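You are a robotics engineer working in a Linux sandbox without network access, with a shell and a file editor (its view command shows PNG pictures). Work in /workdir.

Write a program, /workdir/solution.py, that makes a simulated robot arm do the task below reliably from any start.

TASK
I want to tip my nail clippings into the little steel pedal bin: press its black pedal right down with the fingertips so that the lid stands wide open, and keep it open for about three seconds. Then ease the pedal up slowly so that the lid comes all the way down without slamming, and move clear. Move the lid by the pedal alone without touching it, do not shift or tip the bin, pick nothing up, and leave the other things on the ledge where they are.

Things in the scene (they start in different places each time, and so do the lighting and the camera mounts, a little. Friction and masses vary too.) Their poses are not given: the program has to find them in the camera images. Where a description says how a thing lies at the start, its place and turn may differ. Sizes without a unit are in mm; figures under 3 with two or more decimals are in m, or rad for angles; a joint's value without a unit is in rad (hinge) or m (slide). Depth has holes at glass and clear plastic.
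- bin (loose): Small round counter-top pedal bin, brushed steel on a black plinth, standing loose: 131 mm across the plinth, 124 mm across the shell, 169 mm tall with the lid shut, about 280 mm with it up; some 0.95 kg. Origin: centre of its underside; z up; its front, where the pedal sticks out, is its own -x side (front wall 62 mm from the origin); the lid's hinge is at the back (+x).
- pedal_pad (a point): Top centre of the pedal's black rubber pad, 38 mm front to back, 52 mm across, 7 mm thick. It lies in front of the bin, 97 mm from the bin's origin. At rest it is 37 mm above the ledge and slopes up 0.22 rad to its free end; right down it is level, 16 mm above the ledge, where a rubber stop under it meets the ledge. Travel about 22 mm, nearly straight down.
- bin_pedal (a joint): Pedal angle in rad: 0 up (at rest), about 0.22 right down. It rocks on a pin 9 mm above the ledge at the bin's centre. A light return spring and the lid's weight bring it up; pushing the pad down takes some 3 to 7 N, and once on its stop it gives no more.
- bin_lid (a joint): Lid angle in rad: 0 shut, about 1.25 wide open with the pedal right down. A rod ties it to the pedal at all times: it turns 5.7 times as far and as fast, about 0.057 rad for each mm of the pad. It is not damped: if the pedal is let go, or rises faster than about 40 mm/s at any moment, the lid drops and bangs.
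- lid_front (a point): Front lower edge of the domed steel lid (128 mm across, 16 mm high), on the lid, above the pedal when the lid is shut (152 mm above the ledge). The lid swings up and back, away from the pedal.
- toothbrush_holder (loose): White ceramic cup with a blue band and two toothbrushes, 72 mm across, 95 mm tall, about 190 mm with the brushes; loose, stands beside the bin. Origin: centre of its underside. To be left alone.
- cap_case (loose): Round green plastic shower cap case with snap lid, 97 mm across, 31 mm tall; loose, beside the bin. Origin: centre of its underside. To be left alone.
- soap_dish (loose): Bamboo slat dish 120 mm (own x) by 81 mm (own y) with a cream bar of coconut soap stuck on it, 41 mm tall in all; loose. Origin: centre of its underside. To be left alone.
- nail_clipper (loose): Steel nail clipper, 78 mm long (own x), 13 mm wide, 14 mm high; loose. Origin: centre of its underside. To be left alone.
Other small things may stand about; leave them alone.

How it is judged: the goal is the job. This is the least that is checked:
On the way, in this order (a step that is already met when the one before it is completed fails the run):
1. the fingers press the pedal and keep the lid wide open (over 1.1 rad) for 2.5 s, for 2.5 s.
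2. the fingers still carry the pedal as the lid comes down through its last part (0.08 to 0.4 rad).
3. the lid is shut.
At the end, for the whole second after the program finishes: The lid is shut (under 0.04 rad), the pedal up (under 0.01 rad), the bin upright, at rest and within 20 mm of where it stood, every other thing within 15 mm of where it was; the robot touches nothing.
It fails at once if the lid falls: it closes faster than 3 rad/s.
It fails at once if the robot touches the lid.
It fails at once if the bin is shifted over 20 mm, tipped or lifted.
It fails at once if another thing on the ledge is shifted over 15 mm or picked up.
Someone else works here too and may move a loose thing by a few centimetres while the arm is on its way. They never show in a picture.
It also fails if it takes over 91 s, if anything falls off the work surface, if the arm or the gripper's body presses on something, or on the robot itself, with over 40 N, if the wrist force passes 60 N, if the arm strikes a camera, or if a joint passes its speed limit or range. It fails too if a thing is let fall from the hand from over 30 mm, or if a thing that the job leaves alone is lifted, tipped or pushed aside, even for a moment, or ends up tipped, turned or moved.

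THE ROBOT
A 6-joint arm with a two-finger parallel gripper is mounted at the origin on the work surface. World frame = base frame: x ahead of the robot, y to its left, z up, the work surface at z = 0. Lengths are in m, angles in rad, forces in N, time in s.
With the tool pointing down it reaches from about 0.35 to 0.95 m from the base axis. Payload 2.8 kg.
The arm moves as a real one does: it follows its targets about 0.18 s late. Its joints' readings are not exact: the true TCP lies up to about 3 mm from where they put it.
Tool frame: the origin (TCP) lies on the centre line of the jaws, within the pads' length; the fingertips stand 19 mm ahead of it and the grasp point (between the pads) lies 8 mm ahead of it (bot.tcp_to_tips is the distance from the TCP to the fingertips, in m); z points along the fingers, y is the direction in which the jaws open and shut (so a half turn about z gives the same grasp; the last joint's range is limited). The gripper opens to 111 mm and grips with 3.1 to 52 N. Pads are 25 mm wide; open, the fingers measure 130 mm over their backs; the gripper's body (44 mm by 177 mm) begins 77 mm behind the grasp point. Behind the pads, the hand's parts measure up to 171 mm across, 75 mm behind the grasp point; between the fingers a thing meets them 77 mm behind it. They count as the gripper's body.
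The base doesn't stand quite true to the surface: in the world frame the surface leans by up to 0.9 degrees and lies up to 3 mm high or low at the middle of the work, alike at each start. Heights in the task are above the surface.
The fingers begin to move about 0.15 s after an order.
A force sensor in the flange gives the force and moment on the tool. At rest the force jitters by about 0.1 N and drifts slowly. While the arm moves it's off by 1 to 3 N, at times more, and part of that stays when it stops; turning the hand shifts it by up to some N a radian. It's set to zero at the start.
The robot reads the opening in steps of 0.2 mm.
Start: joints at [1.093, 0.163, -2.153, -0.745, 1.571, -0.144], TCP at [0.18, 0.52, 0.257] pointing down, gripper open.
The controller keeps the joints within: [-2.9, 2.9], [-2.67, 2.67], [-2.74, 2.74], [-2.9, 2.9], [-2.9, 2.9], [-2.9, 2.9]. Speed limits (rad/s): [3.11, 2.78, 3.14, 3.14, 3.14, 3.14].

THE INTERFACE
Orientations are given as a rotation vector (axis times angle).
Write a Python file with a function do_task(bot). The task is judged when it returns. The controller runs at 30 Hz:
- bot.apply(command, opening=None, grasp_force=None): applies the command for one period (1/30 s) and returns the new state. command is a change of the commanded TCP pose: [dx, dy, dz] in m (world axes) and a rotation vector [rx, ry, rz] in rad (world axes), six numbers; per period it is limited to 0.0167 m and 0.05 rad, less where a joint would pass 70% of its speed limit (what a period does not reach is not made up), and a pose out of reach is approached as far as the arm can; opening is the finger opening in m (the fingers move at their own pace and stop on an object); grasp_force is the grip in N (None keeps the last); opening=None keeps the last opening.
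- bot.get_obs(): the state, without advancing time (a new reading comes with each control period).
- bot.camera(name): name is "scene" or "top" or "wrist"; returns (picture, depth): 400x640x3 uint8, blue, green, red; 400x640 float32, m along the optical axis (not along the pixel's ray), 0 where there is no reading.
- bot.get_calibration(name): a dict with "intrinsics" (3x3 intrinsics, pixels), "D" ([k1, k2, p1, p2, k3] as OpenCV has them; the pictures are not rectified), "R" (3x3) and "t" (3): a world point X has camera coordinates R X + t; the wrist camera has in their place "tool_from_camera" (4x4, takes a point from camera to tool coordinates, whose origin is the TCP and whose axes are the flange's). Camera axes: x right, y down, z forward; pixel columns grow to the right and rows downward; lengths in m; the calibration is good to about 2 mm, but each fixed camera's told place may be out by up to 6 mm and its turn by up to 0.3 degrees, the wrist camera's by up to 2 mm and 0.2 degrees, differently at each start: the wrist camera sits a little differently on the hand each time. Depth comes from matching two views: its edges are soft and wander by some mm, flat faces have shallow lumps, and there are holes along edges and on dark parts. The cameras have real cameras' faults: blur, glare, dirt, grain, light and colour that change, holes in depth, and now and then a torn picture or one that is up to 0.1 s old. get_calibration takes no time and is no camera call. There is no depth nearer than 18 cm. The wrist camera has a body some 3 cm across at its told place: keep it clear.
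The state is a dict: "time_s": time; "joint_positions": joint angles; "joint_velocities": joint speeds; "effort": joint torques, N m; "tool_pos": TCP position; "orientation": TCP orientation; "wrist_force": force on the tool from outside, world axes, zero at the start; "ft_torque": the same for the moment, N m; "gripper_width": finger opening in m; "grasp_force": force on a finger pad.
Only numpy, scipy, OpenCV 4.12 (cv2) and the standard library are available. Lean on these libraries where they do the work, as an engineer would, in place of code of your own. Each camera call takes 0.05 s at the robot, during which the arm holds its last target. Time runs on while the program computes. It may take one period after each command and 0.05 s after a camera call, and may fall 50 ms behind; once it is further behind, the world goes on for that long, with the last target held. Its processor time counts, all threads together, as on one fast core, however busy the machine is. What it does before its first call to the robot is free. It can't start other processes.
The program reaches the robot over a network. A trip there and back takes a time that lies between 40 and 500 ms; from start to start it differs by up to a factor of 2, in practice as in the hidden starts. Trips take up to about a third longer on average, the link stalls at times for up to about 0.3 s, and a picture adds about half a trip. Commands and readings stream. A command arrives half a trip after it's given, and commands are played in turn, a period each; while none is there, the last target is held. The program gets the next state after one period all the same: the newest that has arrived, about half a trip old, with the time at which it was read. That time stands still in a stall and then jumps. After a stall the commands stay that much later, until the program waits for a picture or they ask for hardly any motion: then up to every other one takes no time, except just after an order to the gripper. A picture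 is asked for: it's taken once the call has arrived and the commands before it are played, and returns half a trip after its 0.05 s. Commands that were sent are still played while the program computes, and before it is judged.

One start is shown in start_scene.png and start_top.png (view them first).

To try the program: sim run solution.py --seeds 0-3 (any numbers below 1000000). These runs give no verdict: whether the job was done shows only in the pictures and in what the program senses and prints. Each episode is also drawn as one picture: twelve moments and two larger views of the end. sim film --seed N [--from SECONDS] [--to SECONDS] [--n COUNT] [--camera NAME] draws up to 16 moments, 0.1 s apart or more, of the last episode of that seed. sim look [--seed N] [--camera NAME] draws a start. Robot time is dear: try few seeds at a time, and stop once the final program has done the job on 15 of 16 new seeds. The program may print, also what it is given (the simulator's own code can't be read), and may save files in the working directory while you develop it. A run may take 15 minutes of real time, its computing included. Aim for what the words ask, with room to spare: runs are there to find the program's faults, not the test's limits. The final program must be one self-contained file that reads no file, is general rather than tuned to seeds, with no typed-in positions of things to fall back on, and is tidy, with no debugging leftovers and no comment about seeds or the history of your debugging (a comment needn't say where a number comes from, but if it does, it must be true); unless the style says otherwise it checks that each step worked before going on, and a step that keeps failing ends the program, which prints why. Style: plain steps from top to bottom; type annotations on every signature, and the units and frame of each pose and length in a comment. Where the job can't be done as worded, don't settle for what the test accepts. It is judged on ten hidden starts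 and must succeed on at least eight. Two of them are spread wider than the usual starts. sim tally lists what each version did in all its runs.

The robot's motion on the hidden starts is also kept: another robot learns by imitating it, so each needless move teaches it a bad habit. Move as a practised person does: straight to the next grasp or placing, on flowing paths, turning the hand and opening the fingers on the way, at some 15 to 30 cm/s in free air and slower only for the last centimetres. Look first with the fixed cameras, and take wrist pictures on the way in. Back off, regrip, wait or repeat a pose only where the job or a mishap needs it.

View /workdir/start_scene.png

View /workdir/start_top.png

```bash
cd /workdir; ls -la; sim --help; sim run --help; sim look --help; sim film --help; nproc; python3 -c "import matplotlib"
```

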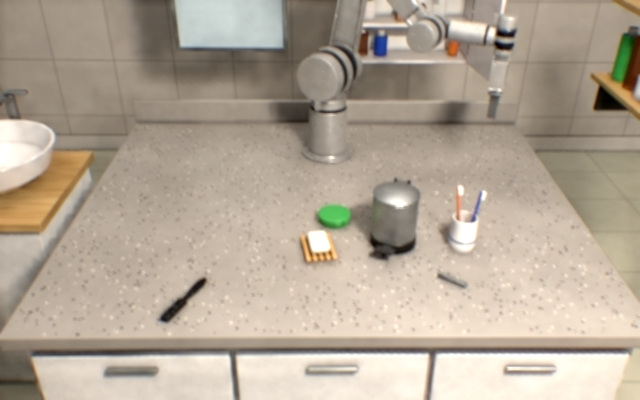

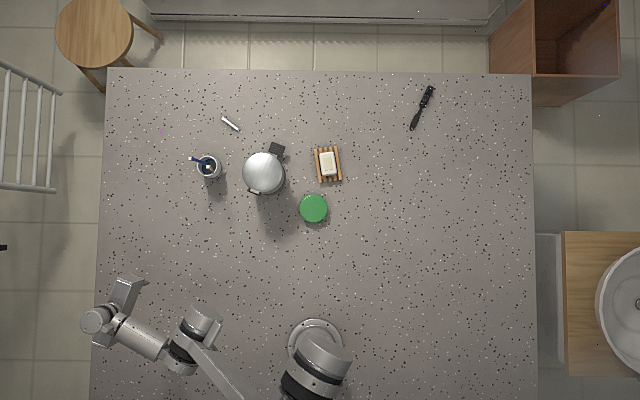

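```text
total 684
drwxr-xr-x  3 agent agent   4096 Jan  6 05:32 .
drwxr-xr-x 23 root  root    4096 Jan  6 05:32 ..
drwxr-xr-x  2 agent agent   4096 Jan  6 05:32 pics
-rw-r--r--  1 agent agent 297761 Jan  1  1970 start_scene.png
-rw-r--r--  1 agent agent 388474 Jan  1  1970 start_top.png
usage: sim [-h] {run,look,film,tally} ...

positional arguments:
  {run,look,film,tally}

options:
  -h, --help            show this help message and exit
usage: sim run [-h] [--seeds SEEDS] [--film] program

positional arguments:
  program

options:
  -h, --help     show this help message and exit
  --seeds SEEDS
  --film
usage: sim look [-h] [--seed SEED] [--camera CAMERA]

options:
  -h, --help       show this help message and exit
  --seed SEED
  --camera CAMERA
usage: sim film [-h] [--seed SEED] [--from START] [--to STOP] [--n N]
                [--camera CAMERA]

options:
  -h, --help       show this help message and exit
  --seed SEED
  --from START
  --to STOP
  --n N
  --camera CAMERA
4
Traceback (most recent call last):
  File "<string>", line 1, in <module>
    import matplotlib
ModuleNotFoundError: No module named 'matplotlib'
```

```bash
cd /workdir; for s in 1 2 3 4 5 6 7 8; do sim look --seed $s --camera top; done; sim look --seed 1 --camera wrist; sim look --seed 1; ls pics
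```

```text
picture: /workdir/pics/look_1.png
picture: /workdir/pics/look_2.png
picture: /workdir/pics/look_3.png
picture: /workdir/pics/look_4.png
picture: /workdir/pics/look_5.png
picture: /workdir/pics/look_6.png
picture: /workdir/pics/look_7.png
picture: /workdir/pics/look_8.png
picture: /workdir/pics/look_9.png
picture: /workdir/pics/look_10.png
look_1.png
look_10.png
look_2.png
look_3.png
look_4.png
look_5.png
look_6.png
look_7.png
look_8.png
look_9.png
```

```bash
cd /workdir; python3 -c "
import cv2,numpy as np
I=[cv2.imread(f'pics/look_{i}.png') for i in range(1,11)]
print([i.shape for i in I])
I=[cv2.resize(i,(640,400)) for i in I]
cv2.imwrite('m.png',np.vstack([np.hstack(I[i:i+2]) for i in range(0,10,2)]))"
```

View /workdir/m.png

```text
[(400, 640, 3), (400, 640, 3), (400, 640, 3), (400, 640, 3), (400, 640, 3), (400, 640, 3), (400, 640, 3), (400, 640, 3), (400, 640, 3), (400, 640, 3)]
```

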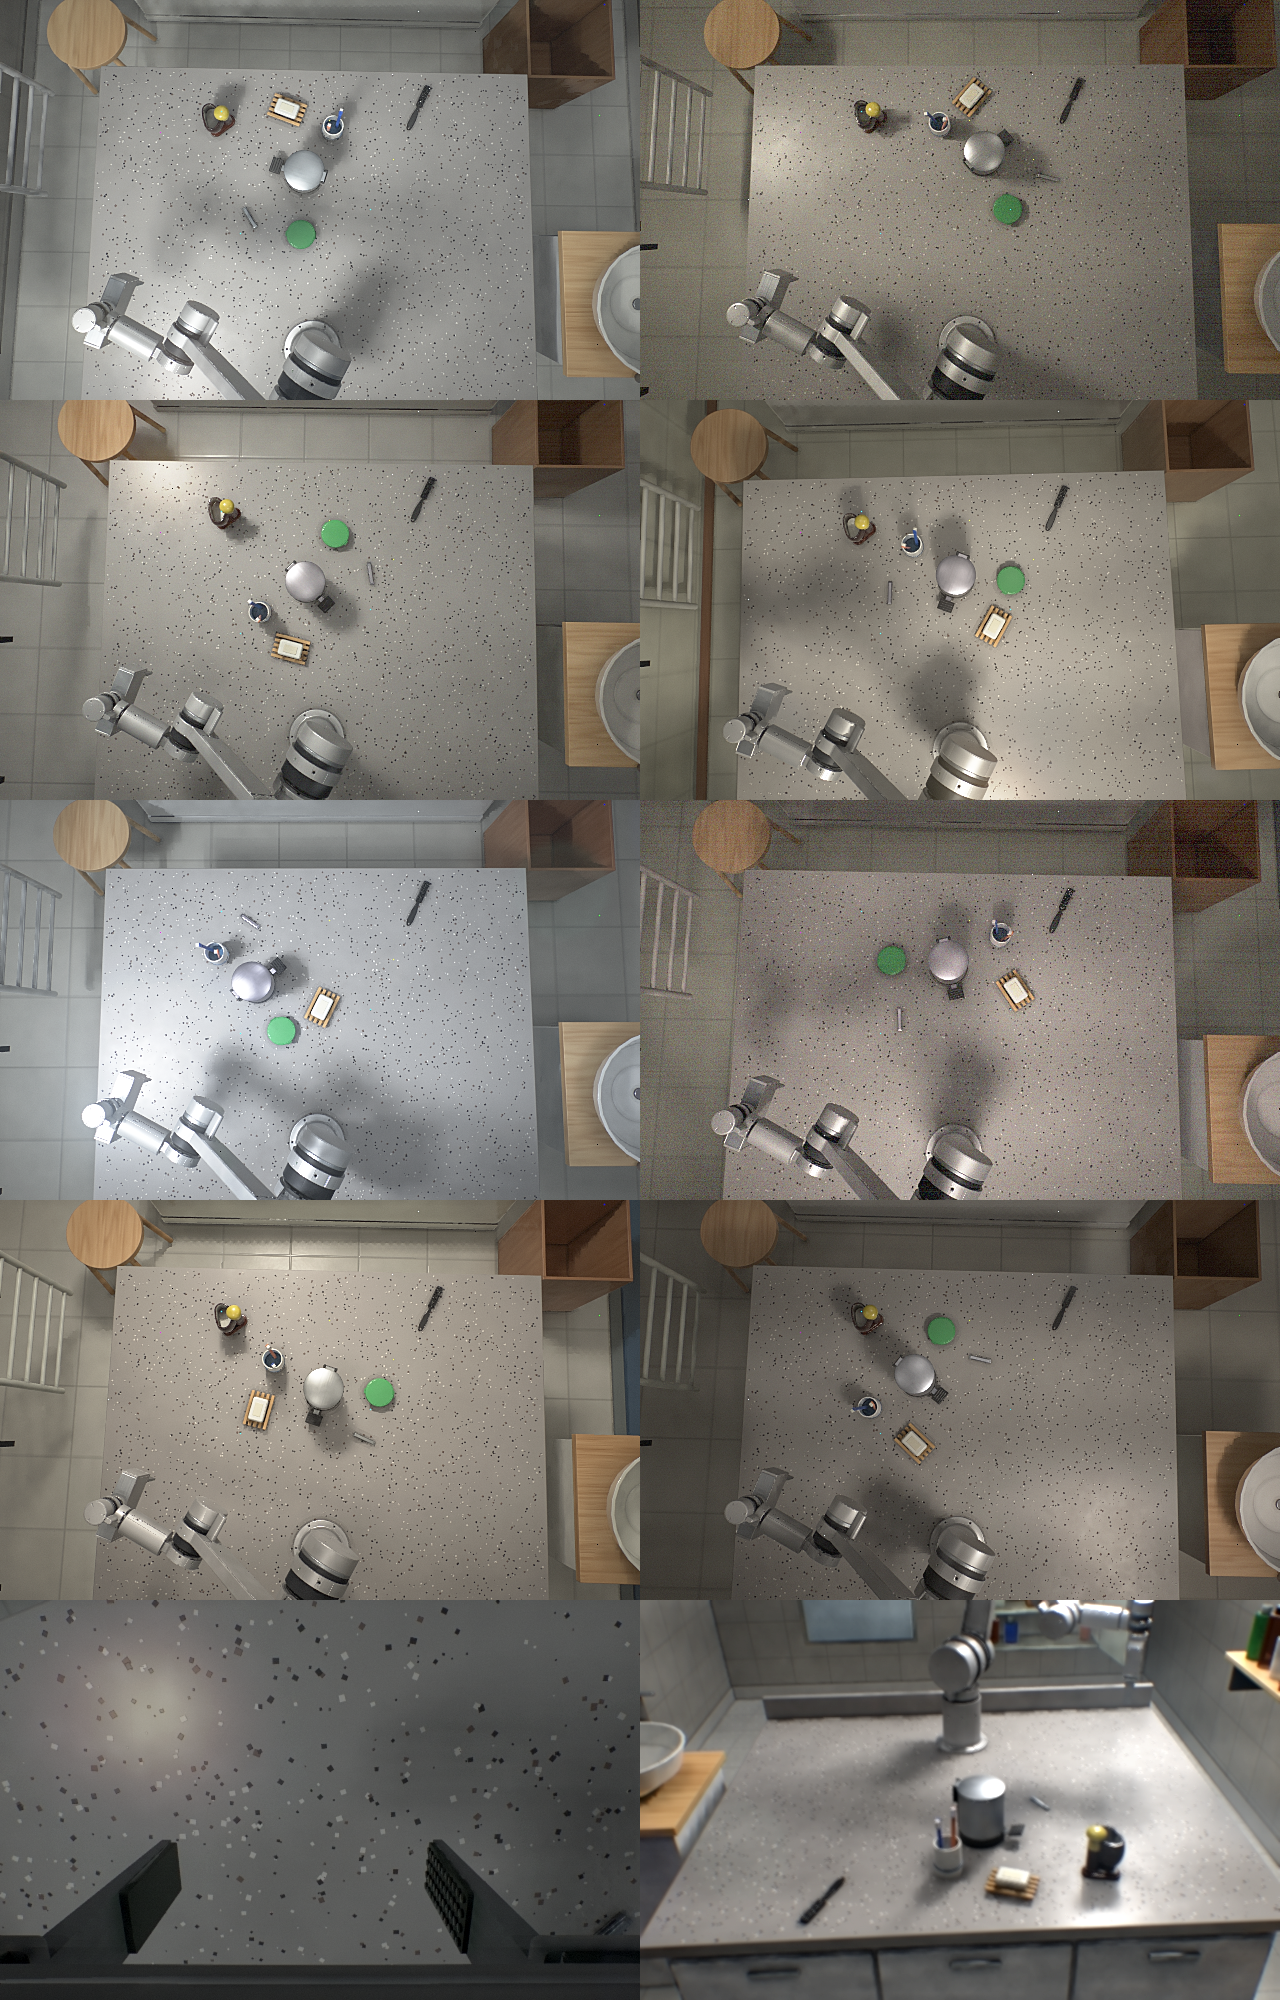

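```bash
cd /workdir; mkdir -p d; cat > probe.py <<'E'
import numpy as np, pickle, time, os
def do_task(bot):
    o=bot.get_obs(); print(o, bot.tcp_to_tips)
    D={'cal':{n:bot.get_calibration(n) for n in ('scene','top','wrist')},'o':o}
    for n in ('top','scene','wrist','top'):
        D.setdefault(n,[]).append(bot.camera(n)); print(n,bot.get_obs()['time_s'])
    print(D['cal'])
    k=len(os.listdir('/workdir/d'))
    pickle.dump(D,open(f'/workdir/d/p{k}.pkl','wb'))
E
sim run probe.py --seeds 0-1; ls d
```

```text
seed 0: ran (3.0 s)
  peaks (forces smoothed over 0.04 s; joint_speed as a share of its limit): {'wrist_N': 0.02, 'joint_speed': 0.0}
  printed:
    {'time_s': 0.0, 'joint_positions': array([ 1.09259762,  0.16308599, -2.1538179 , -0.74449355,  1.57080067,
           -0.14440645]), 'joint_velocities': array([ 9.32079473e-04, -7.21967791e-04, -2.32568930e-03, -1.26594380e-03,
           -1.68462491e-03,  2.47598697e-05]), 'effort': array([-1.54224387e-04, -2.31546136e+01,  1.63986450e+01, -4.35870527e+00,
           -3.71301534e-03,  4.41177878e-03]), 'tool_pos': array([0.18000824, 0.51926731, 0.25683917]), 'orientation': array([ 2.55900820e+00,  1.82111816e+00, -2.25824905e-03]), 'wrist_force': array([0., 0., 0.]), 'ft_torque': array([-5.26619889e-05, -7.40971008e-04,  4.48221069e-04]), 'grasp_force': 0.0, 'gripper_width': 0.110916} 0.019
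    top 0.2667
    scene 0.7083
    wrist 1.1667
    top 1.55
    {'scene': {'intrinsics': array([[606.6,   0. , 328.2],
           [  0. , 606.6, 203.1],
           [  0. ,   0. ,   1. ]]), 'D': array([0.0331, 0.    , 0.    , 0.    , 0.    ]), 'R': array([[ 0.04153994,  0.99890499,  0.02152326],
           [ 0.51839434, -0.00313219, -0.85513595],
           [-0.85413215,  0.04667983, -0.51795681]]), 't': array([-0.02960325, -0.19031187,  2.1880448 ])}, 'top': {'intrinsics': array([[489.59,   0.  , 316.41],
           [  0.  , 489.59, 177.19],
           [  0.  ,   0.  ,   1.  ]]), 'D': array([0., 0., 0., 0., 0.]), 'R': array([[ 0.0110873 , -0.99984378, -0.01376571],
           [-0.99475357, -0.00962866, -0.10184609],
           [ 0.10169763,  0.01482268, -0.99470492]]), 't': array([0.00258815, 0.56052588, 1.63737607])}, 'wrist': {'intrinsics': array([[390.76,   0.  , 317.52],
           [  0.  , 390.24, 200.43],
           [  0.  ,   0.  ,   1.  ]]), 'D': array([-0.05217,  0.05894,  0.00016,  0.00083, -0.01939]), 'tool_from_camera': array([[-6.92388394e-04, -9.65926538e-01, -2.58815463e-01,
             7.34013627e-02],
           [ 9.99999760e-01, -6.78045154e-04, -1.44683856e-04,
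             6.45397485e-03],
           [-3.57345942e-05, -2.58815501e-01,  9.65926775e-01,
            -1.44255744e-01],
           [ 0.00000000e+00,  0.00000000e+00,  0.00000000e+00,
             1.00000000e+00]])}}
seed 1: ran (3.27 s)
  peaks (forces smoothed over 0.04 s; joint_speed as a share of its limit): {'wrist_N': 0.02, 'joint_speed': 0.0}
  printed:
    {'time_s': 0.0, 'joint_positions': array([ 1.09260072,  0.16308883, -2.15382223, -0.74449664,  1.57080154,
           -0.14439824]), 'joint_velocities': array([-0.00052678,  0.00030643, -0.00201454, -0.00047573,  0.00237493,
            0.00186551]), 'effort': array([ 2.24219609e-03, -2.31691047e+01,  1.64041145e+01, -4.35706414e+00,
            8.49861006e-03,  1.02823535e-02]), 'tool_pos': array([0.18000581, 0.5192667 , 0.25683623]), 'orientation': array([ 2.55901196e+00,  1.82111099e+00, -2.26457608e-03]), 'wrist_force': array([0., 0., 0.]), 'ft_torque': array([0.00858828, 0.00572519, 0.00323616]), 'grasp_force': 0.0, 'gripper_width': 0.110916} 0.019
    top 0.325
    scene 0.8417
    wrist 1.3417
    top 1.8333
    {'scene': {'intrinsics': array([[606.6,   0. , 328.2],
           [  0. , 606.6, 203.1],
           [  0. ,   0. ,   1. ]]), 'D': array([0.0331, 0.    , 0.    , 0.    , 0.    ]), 'R': array([[ 0.04003845,  0.99919415, -0.00282412],
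           [ 0.53514535, -0.02383035, -0.84442381],
           [-0.84381063,  0.0322981 , -0.53566823]]), 't': array([-0.02306649, -0.22564259,  2.17020305])}, 'top': {'intrinsics': array([[489.59,   0.  , 316.41],
           [  0.  , 489.59, 177.19],
           [  0.  ,   0.  ,   1.  ]]), 'D': array([0., 0., 0., 0., 0.]), 'R': array([[ 0.01425643, -0.99989119,  0.00379077],
           [-0.99438427, -0.01457531, -0.10482116],
           [ 0.10486501, -0.0022751 , -0.99448386]]), 't': array([-0.00724855,  0.563149  ,  1.61787274])}, 'wrist': {'intrinsics': array([[390.76,   0.  , 317.52],
           [  0.  , 390.24, 200.43],
           [  0.  ,   0.  ,   1.  ]]), 'D': array([-0.05217,  0.05894,  0.00016,  0.00083, -0.01939]), 'tool_from_camera': array([[-6.92388394e-04, -9.65926538e-01, -2.58815463e-01,
             7.34012514e-02],
           [ 9.99999760e-01, -6.78045154e-04, -1.44683856e-04,
             6.45493722e-03],
           [-3.57345942e-05, -2.58815501e-01,  9.65926775e-01,
            -1.44254746e-01],
           [ 0.00000000e+00,  0.00000000e+00,  0.00000000e+00,
             1.00000000e+00]])}}
2 run
p0.pkl
p1.pkl
```

```bash
cd /workdir; cat > v.py <<'E'
import pickle,numpy as np,cv2
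def cloud(depth,c):
    K=c['intrinsics'];v,u=np.mgrid[:400,:640]
    n=cv2.undistortPoints(np.stack([u,v],-1).reshape(-1,1,2).astype(np.float32),K,c['D']).reshape(400,640,2)
    P=np.dstack([n,np.ones((400,640))])*depth[...,None]
    return (P-c['t'])@c['R']
rows=[]
for k in (0,1):
    D=pickle.load(open(f'd/p{k}.pkl','rb'))
    for n,(x0,y0) in (('top',(180,80)),('scene',(260,150))):
        im,d=D[n][0];X=cloud(d,D['cal'][n])
        h=cv2.applyColorMap(np.clip((X[...,2]+.02)/.22*255,0,255).astype(np.uint8),cv2.COLORMAP_TURBO);h[d==0]=0
        rows.append(np.hstack([cv2.resize(a[y0:y0+160,x0:x0+240],None,fx=3,fy=3,interpolation=cv2.INTER_NEAREST) for a in (im,h)]))
cv2.imwrite('m.png',np.vstack(rows))
E
python3 v.py
```

View /workdir/m.png

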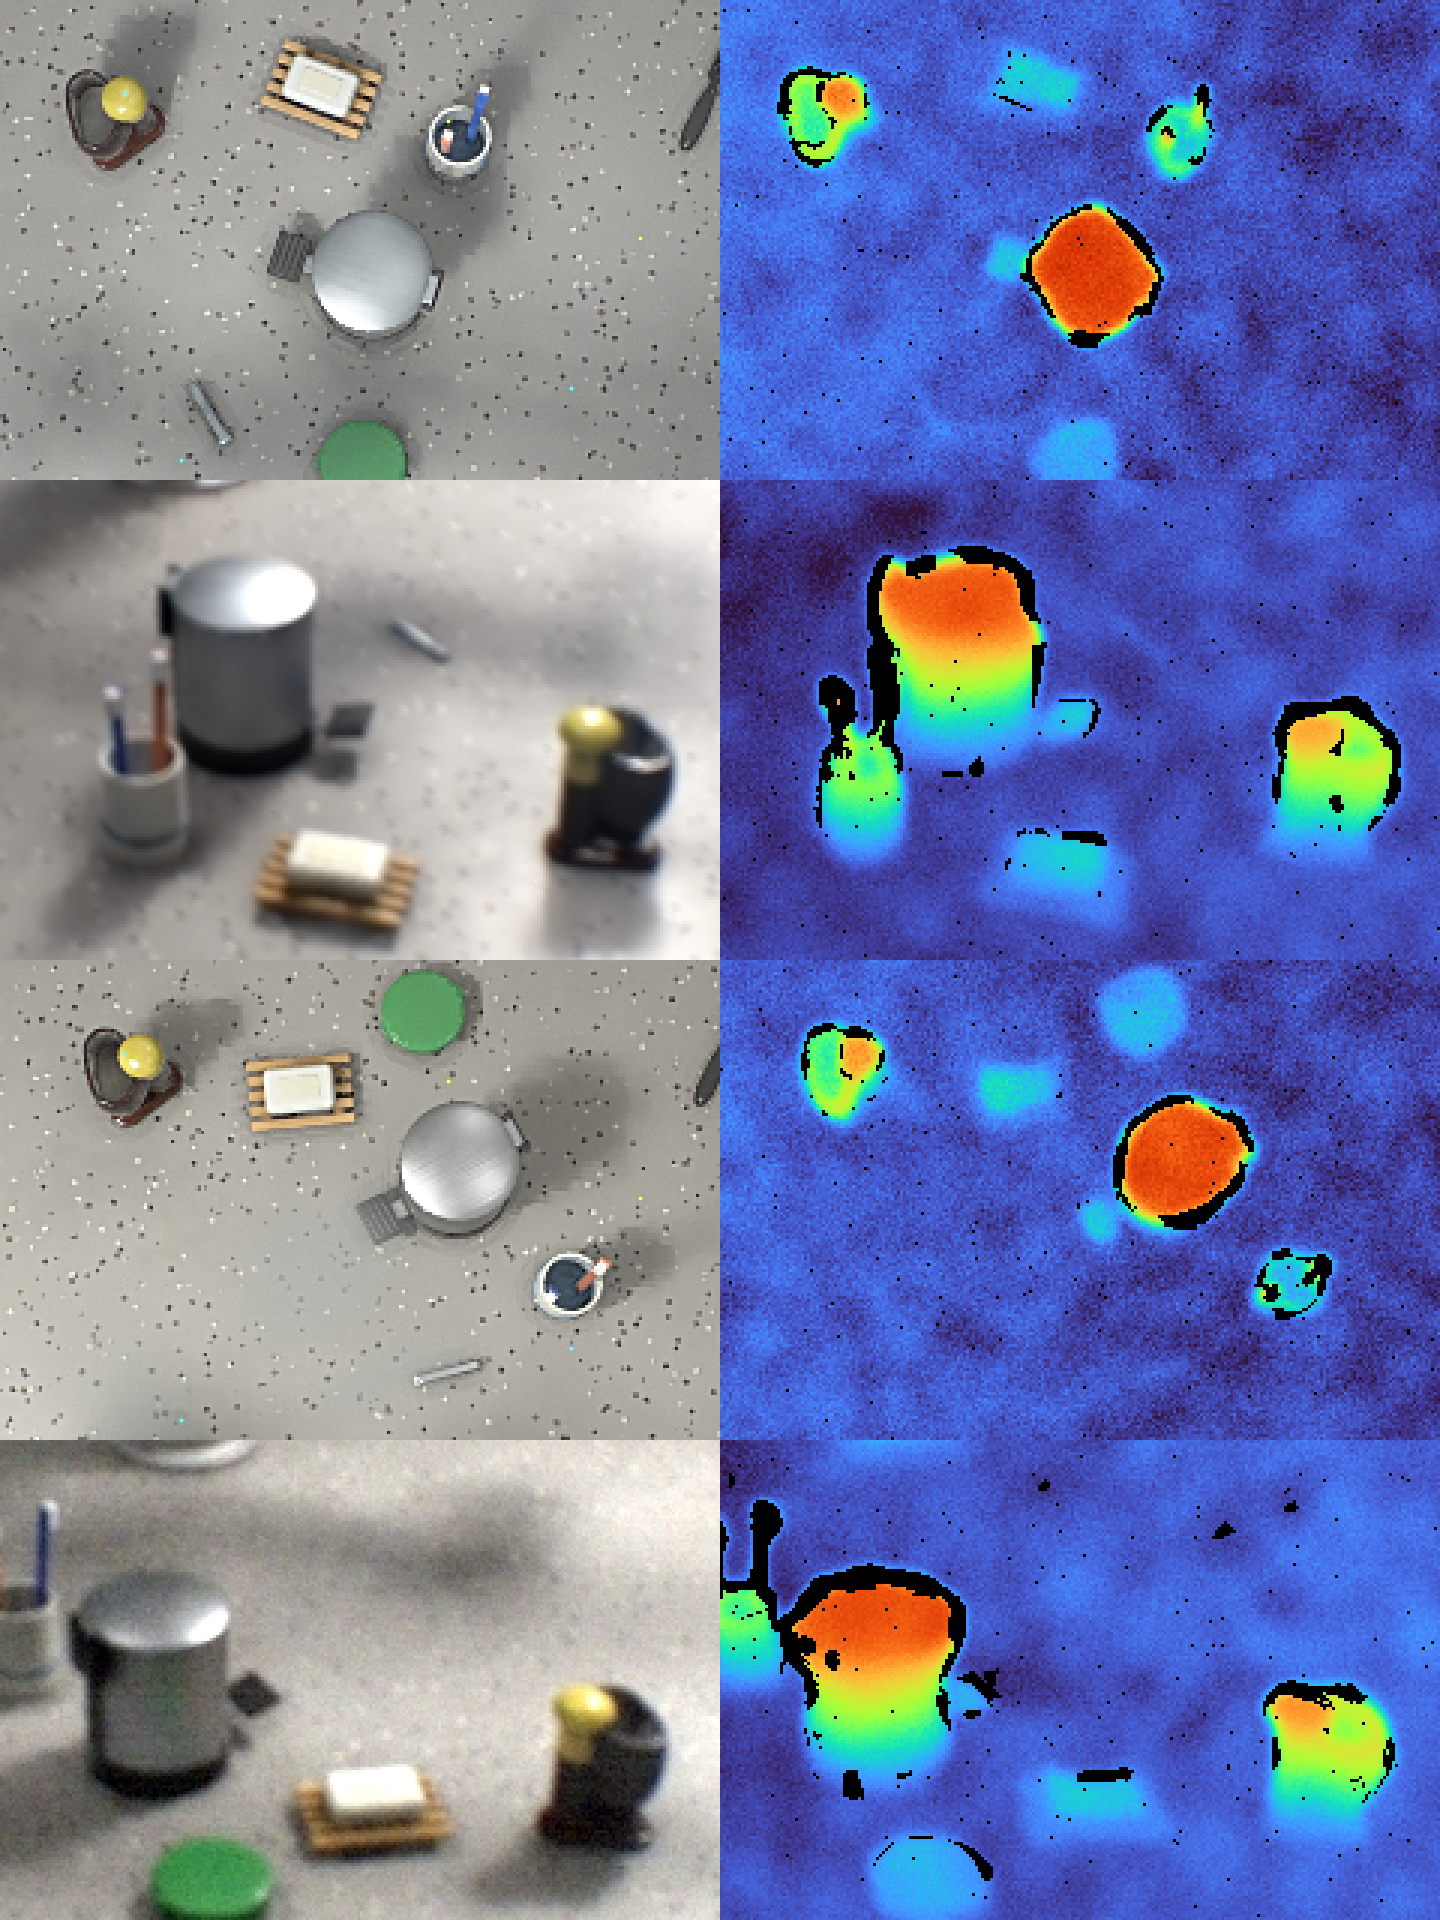

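```bash
cd /workdir; cat > probe2.py <<'E'
import numpy as np, pickle
from scipy.spatial.transform import Rotation as Ro
def do_task(bot):
    o=bot.get_obs(); L=[]; S=[]
    cal={n:bot.get_calibration(n) for n in ('scene','top','wrist')}
    p=o['tool_pos'].copy(); R=Ro.from_rotvec(o['orientation'])
    def snap():
        for _ in range(15): L.append(bot.apply(np.zeros(6)))
        S.append(({n:bot.camera(n) for n in cal},bot.get_obs()))
    def go(p1,R1,T):
        nonlocal p,R
        n=int(T*30); s=np.linspace(0,1,n+1); s=s*s*(3-2*s); rv=(R1*R.inv()).as_rotvec()
        for d in np.diff(s): L.append(bot.apply(np.r_[(p1-p)*d,rv*d],opening=0.0))
        p,R=np.array(p1),R1
    def ori(yaw,tilt): return Ro.from_euler('z',yaw)*Ro.from_euler('y',tilt)*Ro.from_euler('x',np.pi)
    snap()
    go(np.array([.45,.45,.30]),ori(0.3,.4),2); snap()
    go(np.array([.7,-.3,.30]),ori(-1.57,.4),4); snap()
    go(np.array([.5,-.45,.12]),ori(0,0),3); snap()
    pickle.dump((cal,L,S),open('/workdir/d/kin.pkl','wb'))
E
sim run probe2.py --seeds 0; cat > kin.py <<'E'
import pickle,numpy as np
from scipy.spatial.transform import Rotation as Ro
from scipy.optimize import least_squares
cal,L,S=pickle.load(open('d/kin.pkl','rb'))
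Q=np.array([o['joint_positions'] for o in L]);P=np.array([o['tool_pos'] for o in L]);R=Ro.from_rotvec([o['orientation'] for o in L])
print(Q[::25].round(2))
# product of exponentials at q=0
def fk(x,q):
    T=np.tile(np.eye(4),(len(q),1,1))
    for i in range(6):
        w=x[6*i:6*i+3];w=w/np.linalg.norm(w);c=x[6*i+3:6*i+6]
        A=np.tile(np.eye(4),(len(q),1,1));r=Ro.from_rotvec(q[:,i,None]*w).as_matrix();A[:,:3,:3]=r;A[:,:3,3]=c-r@c;T=T@A
    M=np.eye(4);M[:3,:3]=Ro.from_rotvec(x[36:39]).as_matrix();M[:3,3]=x[39:];return T@M
def res(x):
    T=fk(x,Q[::4]);return np.r_[(T[:,:3,3]-P[::4]).ravel(),(Ro.from_matrix(T[:,:3,:3])*R[::4].inv()).as_rotvec().ravel()*.3,1e-5*x]
best=None
for s in range(8):
    r=least_squares(res,np.random.default_rng(s).normal(size=42)*.5,max_nfev=150)
    if best is None or r.cost<best.cost:best=r
x=best.x;print(best.cost,np.abs(best.fun).max())
for i in range(6):
    w=x[6*i:6*i+3];w=w/np.linalg.norm(w);c=x[6*i+3:6*i+6];print(w.round(4),(c-w*(w@c)).round(4))
print(Ro.from_rotvec(x[36:39]).as_matrix().round(3),x[39:].round(4))
import cv2
cv2.imwrite('m.png',np.vstack([np.hstack([s[0][n][0] for n in cal]) for s in S]))
E
python3 kin.py
```

View /workdir/m.png

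```text
seed 0: ran (17.45 s)
  peaks (forces smoothed over 0.04 s; joint_speed as a share of its limit): {'wrist_N': 0.62, 'joint_speed': 0.28}
seed 0 drawn, picture: /workdir/pics/film_3_0.png
1 run
[[ 1.09  0.16 -2.15 -0.74  1.57 -0.14]
 [ 1.09  0.16 -2.15 -0.74  1.57 -0.14]
 [ 0.93  0.18 -1.99 -0.48  1.61 -0.03]
 [ 0.67  0.35 -1.56 -0.01  1.68  0.23]
 [ 0.62  0.41 -1.45  0.09  1.69  0.3 ]
 [ 0.49  0.34 -1.56  0.05  1.71  0.34]
 [ 0.15  0.24 -1.7  -0.01  1.75  0.44]
 [-0.27  0.31 -1.63 -0.04  1.81  0.61]
 [-0.53  0.51 -1.37 -0.04  1.87  0.82]
 [-0.6   0.62 -1.21 -0.02  1.9   0.93]
 [-0.61  0.62 -1.23 -0.03  1.87  0.85]
 [-0.67  0.59 -1.45 -0.25  1.72  0.28]
 [-0.77  0.6  -1.75 -0.68  1.59 -0.42]
 [-0.85  0.66 -1.89 -0.98  1.57 -0.84]]
4.717320247506606e-10 1.2833399292846209e-05
[ 0. -0.  1.] [-0.  0.  0.]
[0. 1. 0.] [ 0.     -0.      0.2974]
[-0. -1. -0.] [ 0.     -0.      0.7136]
[0. 1. 0.] [ 0.     -0.      1.0642]
[ 0. -0.  1.] [-0.      0.0791  0.    ]
[-0. -1. -0.] [-0.     -0.      1.2833]
[[ 0. -1. -0.]
 [-0.  0. -1.]
 [ 1.  0. -0.]] [-0.     -0.1337  1.2833]
```

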